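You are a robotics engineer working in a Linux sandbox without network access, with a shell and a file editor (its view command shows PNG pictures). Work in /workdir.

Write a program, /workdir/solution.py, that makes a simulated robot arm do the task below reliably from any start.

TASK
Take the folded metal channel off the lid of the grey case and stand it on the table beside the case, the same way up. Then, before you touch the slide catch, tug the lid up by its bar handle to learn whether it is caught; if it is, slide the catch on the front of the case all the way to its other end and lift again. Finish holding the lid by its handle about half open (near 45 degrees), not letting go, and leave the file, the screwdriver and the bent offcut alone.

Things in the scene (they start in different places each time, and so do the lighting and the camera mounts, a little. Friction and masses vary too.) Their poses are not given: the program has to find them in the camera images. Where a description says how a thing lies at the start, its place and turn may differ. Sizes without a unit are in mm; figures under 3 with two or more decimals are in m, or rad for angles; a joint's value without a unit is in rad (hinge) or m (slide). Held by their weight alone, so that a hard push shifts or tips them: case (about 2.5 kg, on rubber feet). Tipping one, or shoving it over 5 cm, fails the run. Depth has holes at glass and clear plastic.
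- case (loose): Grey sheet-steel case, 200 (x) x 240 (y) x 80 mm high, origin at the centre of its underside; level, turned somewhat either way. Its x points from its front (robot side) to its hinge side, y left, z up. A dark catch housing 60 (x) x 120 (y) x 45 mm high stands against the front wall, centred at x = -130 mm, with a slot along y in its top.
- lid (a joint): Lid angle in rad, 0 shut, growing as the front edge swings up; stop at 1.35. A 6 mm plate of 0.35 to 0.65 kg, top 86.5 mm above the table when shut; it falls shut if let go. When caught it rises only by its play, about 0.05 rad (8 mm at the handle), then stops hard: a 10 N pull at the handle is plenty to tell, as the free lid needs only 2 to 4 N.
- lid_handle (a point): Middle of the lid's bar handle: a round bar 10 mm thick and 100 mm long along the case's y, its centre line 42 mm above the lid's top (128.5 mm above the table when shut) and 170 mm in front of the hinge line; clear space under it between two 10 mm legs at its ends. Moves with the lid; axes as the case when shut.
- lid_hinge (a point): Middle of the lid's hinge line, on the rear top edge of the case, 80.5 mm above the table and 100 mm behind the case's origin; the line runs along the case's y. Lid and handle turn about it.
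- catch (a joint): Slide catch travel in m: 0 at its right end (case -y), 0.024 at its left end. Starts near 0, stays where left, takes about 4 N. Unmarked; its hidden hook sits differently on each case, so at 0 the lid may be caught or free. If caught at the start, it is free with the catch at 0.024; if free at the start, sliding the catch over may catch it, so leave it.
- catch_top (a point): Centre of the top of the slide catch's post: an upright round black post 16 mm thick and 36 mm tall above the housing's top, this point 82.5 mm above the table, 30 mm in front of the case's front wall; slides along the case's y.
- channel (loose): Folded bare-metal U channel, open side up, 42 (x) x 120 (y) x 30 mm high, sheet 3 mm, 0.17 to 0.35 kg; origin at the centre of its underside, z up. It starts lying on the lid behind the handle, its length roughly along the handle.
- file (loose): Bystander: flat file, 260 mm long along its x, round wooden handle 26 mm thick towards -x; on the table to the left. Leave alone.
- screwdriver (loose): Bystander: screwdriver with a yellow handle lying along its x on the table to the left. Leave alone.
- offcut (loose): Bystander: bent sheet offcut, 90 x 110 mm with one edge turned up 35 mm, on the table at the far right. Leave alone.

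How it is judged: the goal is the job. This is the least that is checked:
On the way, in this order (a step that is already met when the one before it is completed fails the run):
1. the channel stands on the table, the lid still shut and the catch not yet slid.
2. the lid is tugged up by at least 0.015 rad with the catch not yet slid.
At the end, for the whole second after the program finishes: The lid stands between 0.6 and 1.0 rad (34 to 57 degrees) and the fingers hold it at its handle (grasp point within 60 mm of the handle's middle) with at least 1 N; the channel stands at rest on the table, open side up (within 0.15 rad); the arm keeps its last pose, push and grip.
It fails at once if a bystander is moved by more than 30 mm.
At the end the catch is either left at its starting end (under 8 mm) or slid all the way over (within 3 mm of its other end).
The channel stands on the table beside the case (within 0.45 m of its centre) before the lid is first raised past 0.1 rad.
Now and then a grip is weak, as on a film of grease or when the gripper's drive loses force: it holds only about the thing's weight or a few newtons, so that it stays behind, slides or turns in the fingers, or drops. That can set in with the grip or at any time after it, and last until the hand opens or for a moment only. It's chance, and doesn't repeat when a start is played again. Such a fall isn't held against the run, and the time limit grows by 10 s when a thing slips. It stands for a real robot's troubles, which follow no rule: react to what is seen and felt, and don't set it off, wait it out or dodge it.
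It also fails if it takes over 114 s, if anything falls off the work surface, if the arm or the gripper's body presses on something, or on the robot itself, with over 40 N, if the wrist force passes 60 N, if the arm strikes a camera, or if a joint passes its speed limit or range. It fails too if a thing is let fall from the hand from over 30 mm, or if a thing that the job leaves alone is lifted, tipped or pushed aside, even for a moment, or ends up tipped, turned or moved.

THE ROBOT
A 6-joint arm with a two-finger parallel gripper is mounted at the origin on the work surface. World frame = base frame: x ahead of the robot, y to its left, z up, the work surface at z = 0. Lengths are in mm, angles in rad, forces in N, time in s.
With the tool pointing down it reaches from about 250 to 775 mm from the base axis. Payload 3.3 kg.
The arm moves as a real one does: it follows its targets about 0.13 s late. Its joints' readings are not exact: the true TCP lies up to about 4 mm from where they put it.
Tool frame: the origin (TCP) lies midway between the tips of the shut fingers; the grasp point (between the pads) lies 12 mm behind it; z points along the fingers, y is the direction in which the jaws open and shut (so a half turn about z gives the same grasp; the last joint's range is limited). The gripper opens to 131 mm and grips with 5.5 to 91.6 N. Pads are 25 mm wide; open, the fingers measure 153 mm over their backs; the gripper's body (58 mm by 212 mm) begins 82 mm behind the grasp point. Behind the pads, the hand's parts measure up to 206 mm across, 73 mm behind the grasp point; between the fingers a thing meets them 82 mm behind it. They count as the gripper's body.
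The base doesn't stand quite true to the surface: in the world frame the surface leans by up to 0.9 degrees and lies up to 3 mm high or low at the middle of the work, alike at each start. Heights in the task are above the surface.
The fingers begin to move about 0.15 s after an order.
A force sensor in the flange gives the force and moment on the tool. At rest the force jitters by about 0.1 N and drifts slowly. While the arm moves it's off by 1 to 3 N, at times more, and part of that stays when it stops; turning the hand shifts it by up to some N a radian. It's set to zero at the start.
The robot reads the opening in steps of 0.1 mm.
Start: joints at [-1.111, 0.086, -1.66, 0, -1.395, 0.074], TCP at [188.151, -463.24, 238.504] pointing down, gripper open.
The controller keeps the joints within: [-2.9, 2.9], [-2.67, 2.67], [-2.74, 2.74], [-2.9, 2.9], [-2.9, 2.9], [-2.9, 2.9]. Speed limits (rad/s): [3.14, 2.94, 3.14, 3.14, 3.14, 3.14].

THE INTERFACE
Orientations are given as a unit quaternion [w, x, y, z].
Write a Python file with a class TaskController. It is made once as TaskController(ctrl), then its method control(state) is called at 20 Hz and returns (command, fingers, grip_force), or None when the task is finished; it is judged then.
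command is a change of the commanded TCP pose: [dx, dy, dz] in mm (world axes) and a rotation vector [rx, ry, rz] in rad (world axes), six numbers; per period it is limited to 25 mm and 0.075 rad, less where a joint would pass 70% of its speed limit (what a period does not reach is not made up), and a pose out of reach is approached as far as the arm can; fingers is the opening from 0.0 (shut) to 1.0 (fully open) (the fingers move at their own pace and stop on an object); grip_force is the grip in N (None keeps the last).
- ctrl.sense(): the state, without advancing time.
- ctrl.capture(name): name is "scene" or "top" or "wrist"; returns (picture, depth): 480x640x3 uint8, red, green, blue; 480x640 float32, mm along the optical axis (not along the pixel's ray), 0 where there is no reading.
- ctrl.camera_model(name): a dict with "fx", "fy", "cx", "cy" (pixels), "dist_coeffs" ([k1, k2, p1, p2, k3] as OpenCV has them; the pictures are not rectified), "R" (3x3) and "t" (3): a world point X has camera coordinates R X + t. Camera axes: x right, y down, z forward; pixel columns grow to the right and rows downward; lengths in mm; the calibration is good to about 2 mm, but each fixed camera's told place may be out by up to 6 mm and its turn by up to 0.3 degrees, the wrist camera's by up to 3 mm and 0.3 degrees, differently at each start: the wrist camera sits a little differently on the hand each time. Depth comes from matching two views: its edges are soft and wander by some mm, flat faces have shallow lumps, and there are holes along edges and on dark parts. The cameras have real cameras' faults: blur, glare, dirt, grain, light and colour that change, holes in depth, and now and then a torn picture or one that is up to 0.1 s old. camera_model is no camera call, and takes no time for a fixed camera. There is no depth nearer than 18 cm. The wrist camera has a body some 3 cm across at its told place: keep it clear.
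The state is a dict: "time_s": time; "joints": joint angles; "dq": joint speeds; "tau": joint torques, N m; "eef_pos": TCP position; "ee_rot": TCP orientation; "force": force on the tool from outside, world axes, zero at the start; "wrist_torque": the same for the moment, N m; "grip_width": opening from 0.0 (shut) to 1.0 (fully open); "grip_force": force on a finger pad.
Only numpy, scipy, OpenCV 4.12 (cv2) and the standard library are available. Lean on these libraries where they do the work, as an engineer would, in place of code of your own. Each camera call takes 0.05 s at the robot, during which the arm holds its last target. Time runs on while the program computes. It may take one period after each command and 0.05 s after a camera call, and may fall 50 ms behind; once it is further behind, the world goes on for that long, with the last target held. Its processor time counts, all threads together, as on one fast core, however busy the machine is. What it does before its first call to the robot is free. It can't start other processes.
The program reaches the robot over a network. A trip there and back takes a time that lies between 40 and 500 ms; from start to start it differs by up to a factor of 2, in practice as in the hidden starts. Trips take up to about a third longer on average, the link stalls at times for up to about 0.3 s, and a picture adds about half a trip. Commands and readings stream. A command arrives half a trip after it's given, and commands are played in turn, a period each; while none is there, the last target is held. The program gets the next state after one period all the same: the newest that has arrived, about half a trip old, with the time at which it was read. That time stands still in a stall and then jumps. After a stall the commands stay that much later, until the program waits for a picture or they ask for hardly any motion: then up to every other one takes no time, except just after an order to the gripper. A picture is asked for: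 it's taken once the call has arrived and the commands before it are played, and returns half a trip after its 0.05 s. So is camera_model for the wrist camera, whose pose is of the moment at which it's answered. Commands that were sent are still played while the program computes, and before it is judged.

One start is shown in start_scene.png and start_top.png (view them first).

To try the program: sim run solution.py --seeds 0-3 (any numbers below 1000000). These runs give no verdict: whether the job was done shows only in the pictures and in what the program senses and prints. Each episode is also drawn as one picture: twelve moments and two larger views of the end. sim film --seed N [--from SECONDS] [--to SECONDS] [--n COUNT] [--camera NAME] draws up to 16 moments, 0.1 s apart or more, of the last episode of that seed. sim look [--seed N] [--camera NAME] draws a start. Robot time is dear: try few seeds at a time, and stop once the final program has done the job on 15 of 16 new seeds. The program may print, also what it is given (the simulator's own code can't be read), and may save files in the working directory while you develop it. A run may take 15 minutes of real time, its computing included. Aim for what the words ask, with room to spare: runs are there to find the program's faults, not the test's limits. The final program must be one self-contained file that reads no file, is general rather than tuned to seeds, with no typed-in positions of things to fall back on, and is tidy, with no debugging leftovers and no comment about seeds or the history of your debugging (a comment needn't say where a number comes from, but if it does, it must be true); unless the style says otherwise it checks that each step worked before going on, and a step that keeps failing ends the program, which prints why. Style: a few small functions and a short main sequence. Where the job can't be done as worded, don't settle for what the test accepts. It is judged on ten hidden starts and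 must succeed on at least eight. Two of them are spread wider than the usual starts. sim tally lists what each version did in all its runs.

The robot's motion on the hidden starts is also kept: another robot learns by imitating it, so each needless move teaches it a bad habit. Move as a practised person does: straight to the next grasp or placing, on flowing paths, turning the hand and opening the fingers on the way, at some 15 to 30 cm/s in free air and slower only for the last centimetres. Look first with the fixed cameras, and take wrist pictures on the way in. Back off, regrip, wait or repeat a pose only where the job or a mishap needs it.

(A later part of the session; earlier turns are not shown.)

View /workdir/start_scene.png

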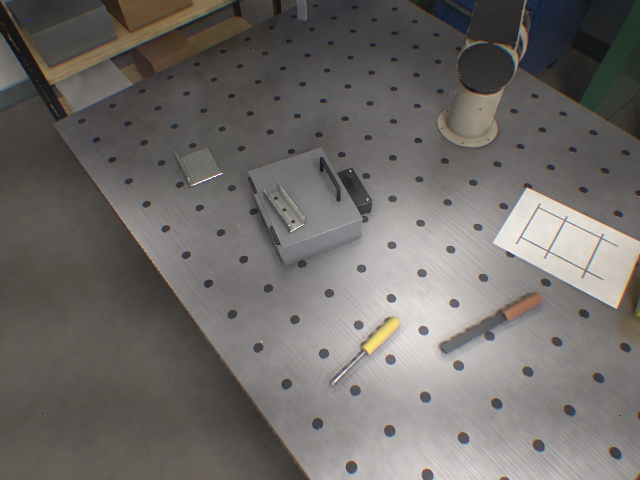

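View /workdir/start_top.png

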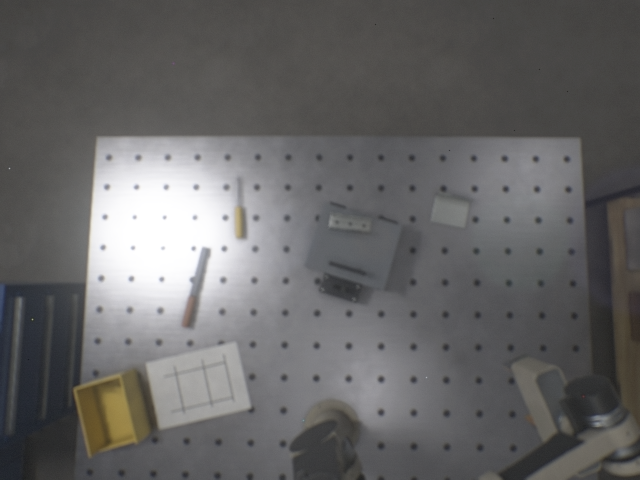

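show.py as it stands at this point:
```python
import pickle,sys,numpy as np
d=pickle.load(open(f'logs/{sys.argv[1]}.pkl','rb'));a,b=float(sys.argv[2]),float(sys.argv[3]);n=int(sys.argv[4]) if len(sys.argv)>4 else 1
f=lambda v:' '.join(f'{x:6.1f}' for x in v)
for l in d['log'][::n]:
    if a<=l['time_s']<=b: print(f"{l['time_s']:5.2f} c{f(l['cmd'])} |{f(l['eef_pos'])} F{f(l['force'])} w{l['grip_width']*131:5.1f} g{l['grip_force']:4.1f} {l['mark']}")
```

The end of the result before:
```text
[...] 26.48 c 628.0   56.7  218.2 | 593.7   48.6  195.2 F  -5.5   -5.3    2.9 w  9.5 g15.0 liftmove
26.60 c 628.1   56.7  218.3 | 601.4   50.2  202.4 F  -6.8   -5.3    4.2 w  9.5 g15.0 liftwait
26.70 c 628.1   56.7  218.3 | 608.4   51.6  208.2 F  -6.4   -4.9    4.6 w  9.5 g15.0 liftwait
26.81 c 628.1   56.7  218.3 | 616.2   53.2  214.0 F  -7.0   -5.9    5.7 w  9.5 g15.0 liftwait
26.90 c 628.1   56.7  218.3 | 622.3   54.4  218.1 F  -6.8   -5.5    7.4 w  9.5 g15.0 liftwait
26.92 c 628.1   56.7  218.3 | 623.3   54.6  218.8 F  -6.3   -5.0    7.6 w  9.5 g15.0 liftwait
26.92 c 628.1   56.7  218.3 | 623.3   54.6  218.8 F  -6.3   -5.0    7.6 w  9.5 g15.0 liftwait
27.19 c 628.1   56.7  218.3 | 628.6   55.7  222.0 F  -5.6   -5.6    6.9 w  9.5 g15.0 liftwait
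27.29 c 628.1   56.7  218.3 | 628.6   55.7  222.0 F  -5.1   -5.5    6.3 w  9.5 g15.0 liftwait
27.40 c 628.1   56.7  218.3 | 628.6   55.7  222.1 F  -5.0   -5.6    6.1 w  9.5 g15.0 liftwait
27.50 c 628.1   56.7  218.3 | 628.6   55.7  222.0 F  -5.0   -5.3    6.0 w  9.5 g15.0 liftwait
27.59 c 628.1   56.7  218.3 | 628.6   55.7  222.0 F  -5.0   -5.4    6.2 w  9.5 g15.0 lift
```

```bash
cd /workdir; python3 show.py 0 8.2 30 2 | grep -v "to handle\|to post\|backmove"; sim tally; sim film --seed 0 --from 18.2 --to 21.2 --n 6 --camera wrist
```

```text
 8.23 c 536.7 -243.0   28.5 | 583.5 -218.4   68.3 F   0.3    1.4   -4.1 w 41.8 g20.0 carrymove
 8.35 c 536.6 -243.0   21.6 | 565.4 -228.3   57.5 F  -0.3    0.7   -3.4 w 41.8 g20.0 carrymove
 8.45 c 536.6 -243.0   16.3 | 551.2 -235.8   48.5 F   0.8    0.4   -3.8 w 41.8 g20.0 carrymove
 8.55 c 536.6 -243.0   14.1 | 541.6 -240.9   40.2 F  -0.8    0.7   -3.2 w 41.8 g20.0 carrymove
 8.66 c 536.6 -243.0   13.9 | 538.7 -243.3   33.9 F  -0.6    0.5   -3.3 w 41.8 g20.0 carrymove
 8.74 c 536.6 -243.0   12.9 | 539.1 -243.8   29.2 F   0.8    0.0   -3.1 w 41.8 g20.0 touchmove
 8.84 c 536.5 -243.0   11.9 | 538.4 -243.5   21.9 F   1.0   -0.3   -3.1 w 41.8 g20.0 touchmove
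 8.95 c 536.5 -243.0   10.9 | 537.0 -243.0   16.3 F   0.2    0.7   -4.3 w 41.8 g20.0 touchmove
 9.05 c 536.5 -243.0    9.9 | 536.8 -242.9   14.6 F   0.8    0.5   -3.6 w 41.8 g20.0 touchmove
 9.16 c 536.5 -243.0    8.9 | 537.2 -243.1   14.2 F   0.7    0.3   -2.7 w 41.8 g20.0 touchmove
 9.26 c 536.5 -243.0    7.9 | 537.2 -243.1   13.2 F   0.7    0.8   -2.7 w 41.8 g20.0 touchmove
 9.36 c 536.5 -243.0    6.9 | 536.8 -243.2   11.9 F   0.4    0.3   -3.2 w 41.8 g20.0 touchmove
 9.46 c 536.5 -243.0    5.9 | 536.6 -243.2   10.7 F   0.6    0.6   -3.7 w 41.8 g20.0 touchmove
 9.54 c 536.5 -243.0    5.4 | 536.7 -243.3   10.0 F   0.7    0.4    1.6 w 41.8 g20.0 touchwait
 9.66 c 536.5 -243.0    5.4 | 536.7 -243.3    9.9 F  -2.3    2.6   13.5 w 41.8 g20.0 touchwait
 9.76 c 536.5 -243.0    5.4 | 536.7 -243.3    9.8 F  -3.7    5.0   25.5 w 41.8 g20.1 touchwait
 9.86 c 536.5 -243.0    5.4 | 536.9 -243.4    9.8 F  -4.8    5.8   32.6 w 42.0 g20.1 touchwait
 9.95 c 536.5 -243.0    5.4 | 537.0 -243.5    9.8 F  -6.5    6.8   35.6 w 42.0 g20.1 touchwait
10.04 c 536.5 -243.0    5.4 | 537.0 -243.5    9.7 F  -6.2    6.5   35.5 w 42.0 g20.1 releaserelease/wait
10.16 c 536.5 -243.0    5.4 | 537.0 -243.5    9.8 F  -6.3    6.6   35.5 w 42.0 g20.1 releaserelease/wait
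10.26 c 536.5 -243.0    5.4 | 537.0 -243.5    9.8 F  -6.3    7.1   35.3 w 42.0 g20.1 releaserelease/wait
10.36 c 536.5 -243.0    5.4 | 537.0 -243.5    9.8 F  -6.5    6.9   35.5 w 42.0 g20.1 releaserelease/wait
10.44 c 536.5 -243.0    5.4 | 537.0 -243.5    9.8 F  -6.1    6.8   35.8 w 42.0 g20.1 releaserelease/wait
12.76 c 496.0  -20.8  112.8 | 496.2  -22.3  129.5 F  -0.2    0.3    1.3 w 60.0 g 0.0 closeclose/wait
12.86 c 496.0  -20.8  112.8 | 495.7  -22.0  120.2 F   0.4    0.6   -0.5 w 60.0 g 0.0 closeclose/wait
12.95 c 496.0  -20.8  112.8 | 495.4  -21.7  115.2 F   0.7    0.9    0.5 w 60.0 g 0.0 closeclose/wait
13.06 c 496.0  -20.8  112.8 | 495.8  -21.4  113.5 F   0.3    0.4    0.3 w 60.0 g 0.0 closeclose/wait
13.13 c 496.0  -20.8  112.8 | 496.2  -21.3  113.6 F   0.6    0.4    0.9 w 59.2 g 0.0 closeclose/wait
13.26 c 496.0  -20.8  112.8 | 496.3  -21.1  113.6 F   0.5    0.6    0.3 w 36.5 g 0.0 closeclose/wait
13.32 c 496.0  -20.8  112.8 | 496.4  -21.1  113.6 F   0.7    0.6    0.2 w 21.3 g 0.0 closeclose/wait
13.46 c 496.0  -20.8  112.8 | 495.5  -21.5  113.3 F  -4.5    0.5   12.7 w  9.5 g15.0 closewait
13.56 c 496.0  -20.8  112.8 | 495.5  -21.5  113.3 F  -4.7    0.5   12.8 w  9.5 g15.0 closewait
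13.66 c 496.0  -20.8  112.8 | 495.5  -21.5  113.3 F  -4.8    0.5   12.8 w  9.5 g15.0 closewait
13.73 c 496.2  -20.7  113.6 | 495.5  -21.5  113.3 F  -4.8    0.4   12.8 w  9.5 g15.0 tugmove
13.86 c 496.3  -20.6  114.4 | 495.5  -21.5  113.3 F  -4.7    0.7   12.6 w  9.5 g15.0 tugmove
13.95 c 496.5  -20.5  115.2 | 495.5  -21.5  113.3 F  -4.8    0.3   12.9 w  9.5 g15.0 tugmove
14.06 c 496.7  -20.4  115.9 | 495.5  -21.5  113.3 F  -4.6    0.5   12.5 w  9.5 g15.0 tugmove
14.13 c 496.8  -20.3  116.7 | 495.5  -21.5  113.3 F  -4.9    0.6   12.6 w  9.5 g15.0 tugmove
14.24 c 497.0  -20.3  117.5 | 495.5  -21.5  113.3 F  -4.8    0.7   12.8 w  9.5 g15.0 tugmove
14.35 c 497.2  -20.2  118.3 | 495.5  -21.5  113.3 F  -4.6    0.3   12.8 w  9.5 g15.0 tugmove
14.46 c 497.3  -20.1  119.1 | 495.5  -21.4  113.4 F  -2.2   -1.7    8.0 w  9.5 g15.0 tugmove
14.53 c 497.3  -20.1  119.1 | 495.5  -21.5  113.4 F  -0.5   -2.3    2.5 w  9.5 g15.0 tugwait
14.65 c 497.3  -20.1  119.1 | 495.6  -21.3  114.1 F   2.3   -2.8   -3.7 w  9.5 g15.0 tugwait
14.75 c 497.3  -20.1  119.1 | 495.9  -21.2  115.5 F   1.8   -2.5   -4.0 w  9.5 g15.0 tugwait
14.86 c 497.3  -20.1  119.1 | 496.3  -21.0  116.7 F   0.8   -2.1   -3.6 w  9.5 g15.0 tugwait
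14.94 c 497.3  -20.1  119.1 | 496.6  -20.8  117.6 F  -0.1   -2.7   -4.0 w  9.5 g15.0 tugwait
15.06 c 497.3  -20.1  119.1 | 496.8  -20.7  118.5 F   0.0   -3.0   -3.8 w  9.5 g15.0 tugwait
15.16 c 497.3  -20.1  118.7 | 496.9  -20.6  118.9 F  -0.6   -3.5   -3.5 w  9.5 g15.0 lowermove
15.26 c 496.8  -20.3  116.8 | 497.0  -20.6  119.2 F  -0.8   -3.8   -3.6 w  9.5 g15.0 lowermove
15.36 c 496.3  -20.7  114.2 | 497.1  -20.5  119.3 F  -1.1   -4.1   -3.3 w  9.5 g15.0 lowermove
15.46 c 496.0  -20.8  113.0 | 497.1  -20.5  119.4 F  -1.2   -4.6   -3.1 w  9.5 g15.0 lowermove
15.53 c 496.0  -20.8  112.8 | 497.1  -20.5  119.3 F  -1.3   -4.5   -3.3 w  9.5 g15.0 lowermove
15.62 c 496.0  -20.8  112.8 | 497.1  -20.5  119.4 F  -1.0   -4.6   -3.4 w  9.5 g15.0 lowerrelease/wait
15.76 c 496.0  -20.8  112.8 | 497.1  -20.6  119.2 F  -3.7   -5.1   -2.0 w  9.5 g15.0 lowerrelease/wait
15.85 c 496.0  -20.8  112.8 | 496.8  -20.6  118.3 F  -3.8   -9.1   -0.9 w  9.5 g15.0 lowerrelease/wait
15.96 c 496.0  -20.8  112.8 | 496.7  -20.6  117.7 F  -4.3   -8.5   -0.9 w  9.5 g15.0 lowerrelease/wait
18.56 c 460.6  -82.1   66.6 | 462.4  -85.0   67.6 F   0.2    0.2   -0.0 w  0.5 g 0.0 pushmove
18.66 c 459.1  -79.5   66.6 | 462.5  -85.0   67.6 F   0.4    0.5    0.3 w  0.5 g 0.0 pushmove
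18.75 c 457.7  -76.9   66.6 | 462.5  -85.0   67.7 F   0.5    0.4    0.4 w  0.5 g 0.0 pushmove
18.86 c 456.3  -74.2   66.7 | 462.3  -85.0   67.4 F   0.7    0.4    0.8 w  0.5 g 0.0 pushmove
18.96 c 454.8  -71.6   66.7 | 460.4  -84.7   66.0 F   1.1   -0.0    0.1 w  0.5 g 0.0 pushmove
19.04 c 453.4  -69.0   66.7 | 458.3  -83.0   64.7 F   0.4   -0.1   -0.5 w  0.5 g 0.0 pushmove
19.15 c 451.9  -66.3   66.7 | 456.9  -79.6   64.9 F   0.5   -0.4   -0.8 w  0.5 g 0.0 pushmove
19.26 c 450.5  -63.7   66.7 | 456.2  -76.6   66.0 F   2.0   -4.6   -4.0 w  0.5 g 1.9 pushmove
19.35 c 449.1  -61.1   66.7 | 455.1  -73.8   66.5 F   1.6   -3.7   -4.3 w  0.5 g 2.0 pushmove
19.46 c 448.7  -60.4   66.7 | 453.5  -70.6   66.7 F   1.5   -4.5   -4.1 w  0.5 g 2.1 pushmove
19.54 c 448.3  -59.7   66.7 | 452.3  -68.3   66.8 F   0.6   -5.1   -4.7 w  0.5 g 2.1 pushmove
19.64 c 447.9  -59.0   66.7 | 450.9  -65.5   66.9 F  -0.1   -5.2   -3.6 w  0.5 g 2.2 pushmove
19.76 c 447.5  -58.2   66.7 | 449.3  -62.6   67.0 F   0.5   -4.6   -4.6 w  0.5 g 2.2 pushmove
19.85 c 447.2  -57.5   66.7 | 448.7  -61.3   67.1 F  -0.1   -4.8   -4.6 w  0.5 g 2.2 pushmove
19.94 c 446.8  -56.8   66.8 | 448.3  -60.5   67.1 F  -0.4   -4.9   -4.4 w  0.5 g 2.3 pushmove
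20.06 c 446.4  -56.1   66.8 | 447.8  -59.7   67.1 F  -0.7   -4.5   -4.0 w  0.5 g 2.3 pushmove
20.13 c 446.0  -55.4   66.8 | 447.6  -59.2   67.2 F  -0.7   -5.0   -3.9 w  0.5 g 2.3 pushmove
20.24 c 445.6  -54.7   66.8 | 447.2  -58.4   67.1 F  -0.5   -4.9   -4.1 w  0.5 g 2.3 pushmove
20.36 c 445.2  -54.0   66.8 | 446.7  -57.6   67.2 F  -0.8   -4.6   -4.0 w  0.5 g 2.3 pushmove
20.46 c 444.9  -53.3   66.8 | 446.4  -57.0   67.2 F   0.6   -8.3   -4.9 w  0.5 g 3.9 pushmove
20.56 c 444.8  -53.2   66.8 | 446.4  -56.4   67.2 F   1.3   -7.6   -5.6 w  0.5 g 3.6 pushwait
20.63 c 444.8  -53.2   66.8 | 446.2  -55.9   67.2 F   1.9   -6.9   -5.8 w  0.5 g 3.5 pushwait
20.76 c 444.8  -53.2   66.8 | 445.9  -55.0   67.2 F   2.3   -6.4   -6.2 w  0.5 g 3.4 pushwait
20.85 c 444.8  -53.2   66.8 | 445.7  -54.3   67.2 F   2.6   -6.0   -6.9 w  0.5 g 3.3 pushwait
20.95 c 444.8  -53.2   66.8 | 445.5  -53.9   67.3 F   2.6   -6.1   -6.0 w  0.5 g 3.3 pushwait
21.06 c 444.8  -53.2   66.8 | 445.5  -53.8   67.3 F   2.6   -6.2   -6.1 w  0.5 g 3.4 pushwait
23.36 c 496.0  -20.8  112.8 | 497.3  -21.0  132.2 F  -0.0    0.3    1.0 w 34.1 g 0.0 closeclose/wait
23.45 c 496.0  -20.8  112.8 | 496.2  -21.0  123.0 F   0.1    1.0    0.2 w 34.1 g 0.0 closeclose/wait
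23.54 c 496.0  -20.8  112.8 | 495.6  -21.1  116.7 F   0.5    0.9   -0.6 w 34.1 g 0.0 closeclose/wait
23.66 c 496.0  -20.8  112.8 | 495.8  -21.0  113.8 F   0.5    0.0    0.0 w 34.1 g 0.0 closeclose/wait
23.75 c 496.0  -20.8  112.8 | 496.2  -21.0  113.7 F   0.6    0.6    0.2 w 31.3 g 0.0 closeclose/wait
23.86 c 496.0  -20.8  112.8 | 496.4  -21.0  113.7 F   0.4    0.6    0.4 w 10.5 g 0.0 closeclose/wait
23.95 c 496.0  -20.8  112.8 | 496.3  -21.1  113.7 F  -0.6   -0.8    4.8 w  9.5 g15.0 closewait
24.06 c 496.0  -20.8  112.8 | 496.3  -21.1  113.7 F  -0.7   -1.1    4.6 w  9.5 g15.0 closewait
24.16 c 496.0  -20.8  112.8 | 496.3  -21.0  113.7 F  -0.7   -1.3    4.7 w  9.5 g15.0 closewait
24.25 c 496.0  -20.8  113.0 | 496.3  -21.1  113.7 F  -0.5   -1.1    4.8 w  9.5 g15.0 liftmove
24.35 c 496.3  -20.6  114.0 | 496.3  -21.1  113.7 F  -0.7   -1.2    7.5 w  9.5 g15.0 liftmove
24.46 c 496.9  -20.3  115.7 | 496.3  -21.1  113.6 F  -0.8   -1.1    7.0 w  9.5 g15.0 liftmove
24.56 c 497.5  -20.0  117.5 | 496.3  -21.1  113.7 F  -0.7   -1.0    7.0 w  9.5 g15.0 liftmove
24.65 c 498.1  -19.7  119.4 | 496.3  -21.1  113.7 F  -0.7   -0.9    6.9 w  9.5 g15.0 liftmove
24.76 c 498.7  -19.4  121.3 | 496.3  -21.1  113.7 F  -0.7   -1.1    7.0 w  9.5 g15.0 liftmove
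24.85 c 499.3  -19.1  123.2 | 496.3  -21.0  113.7 F  -0.4   -4.4    7.0 w  9.5 g15.0 liftmove
24.93 c 499.9  -18.7  125.1 | 496.3  -21.0  113.8 F   1.6   -5.7   -2.4 w  9.5 g15.0 liftmove
25.06 c 500.5  -18.4  126.9 | 496.6  -20.8  115.1 F   2.6   -6.2   -3.5 w  9.5 g15.0 liftmove
25.16 c 501.1  -18.1  128.8 | 497.0  -20.5  116.7 F   2.7   -6.8   -3.3 w  9.5 g15.0 liftmove
25.25 c 501.7  -17.8  130.7 | 497.4  -20.3  118.1 F   2.3   -7.4   -3.2 w  9.5 g15.0 liftmove
25.35 c 502.4  -17.4  132.7 | 497.8  -20.1  119.7 F   1.9   -7.7   -3.8 w  9.5 g15.0 liftmove
25.45 c 503.8  -16.7  136.4 | 498.3  -19.9  121.2 F   1.9   -8.0   -3.6 w  9.5 g15.0 liftmove
25.55 c 505.0  -16.0  139.3 | 498.3  -19.4  122.3 F   2.8   -3.6  -16.8 w  9.5 g15.0 liftwait
25.64 c 505.0  -16.0  139.3 | 497.5  -18.5  123.1 F   1.2   -0.2  -25.1 w  9.5 g15.0 liftwait
25.76 c 505.0  -16.0  139.3 | 498.2  -17.3  126.2 F   0.3    0.5  -24.7 w  9.5 g15.0 liftwait
25.86 c 505.0  -16.0  139.3 | 501.1  -16.5  131.3 F   0.8    1.1  -24.5 w  9.5 g15.0 liftwait
25.96 c 505.0  -16.0  139.3 | 504.0  -15.9  136.7 F   1.2    0.4  -22.1 w  9.5 g15.0 liftwait
26.06 c 505.0  -16.0  139.3 | 504.9  -15.7  138.7 F   1.3    0.1  -23.8 w  9.5 g15.0 liftwait
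26.16 c 505.0  -16.0  139.3 | 504.6  -15.7  138.9 F   0.2    0.2  -24.5 w  9.5 g15.0 liftwait
26.25 c 505.0  -16.0  139.3 | 504.6  -15.7  139.0 F   0.4    0.5  -24.7 w  9.5 g15.0 liftwait
26.35 c 505.0  -16.0  139.3 | 504.5  -15.7  139.0 F   0.4    0.3  -24.4 w  9.5 g15.0 liftwait
26.45 c 505.0  -16.0  139.3 | 504.7  -15.7  139.3 F  -0.0    0.3  -24.6 w  9.5 g15.0 liftwait
26.55 c 505.0  -16.0  139.3 | 504.9  -15.8  139.5 F   0.1    0.3  -24.6 w  9.5 g15.0 lift
version 1, probe.py: 3 runs, on seeds 0-2; peak wrist force 0 N, highest fall 0 mm, largest shift of a thing to be left alone 0 mm
version 2, probe2.py: 3 runs, on seeds 3-5; peak wrist force 1 N, highest fall 0 mm, largest shift of a thing to be left alone 0 mm
version 3, dev.py: 2 runs, on seeds 0-1; peak wrist force 36 N, highest fall 0 mm, largest shift of a thing to be left alone 0 mm
The program as it stands hasn't run.
picture: /workdir/pics/part_0_0.png
```

```bash
cd /workdir; sim film --seed 1 --from 25.2 --to 26.4 --n 4 --camera wrist
```

View /workdir/pics/part_0_0.png

```text
picture: /workdir/pics/part_1_1.png
```

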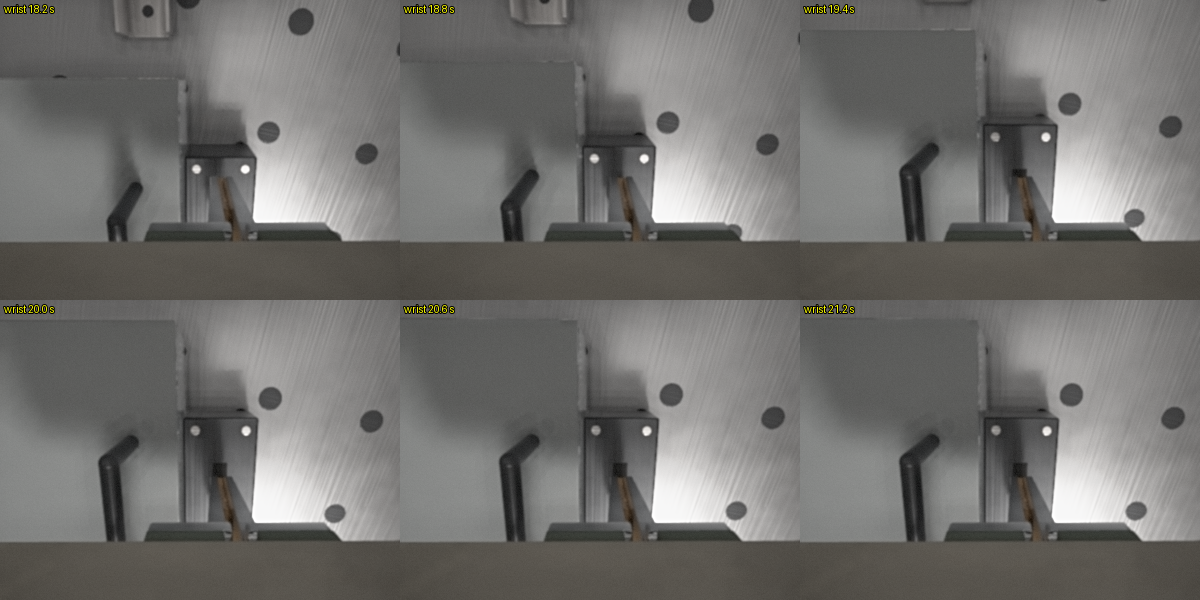

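View /workdir/pics/part_1_1.png

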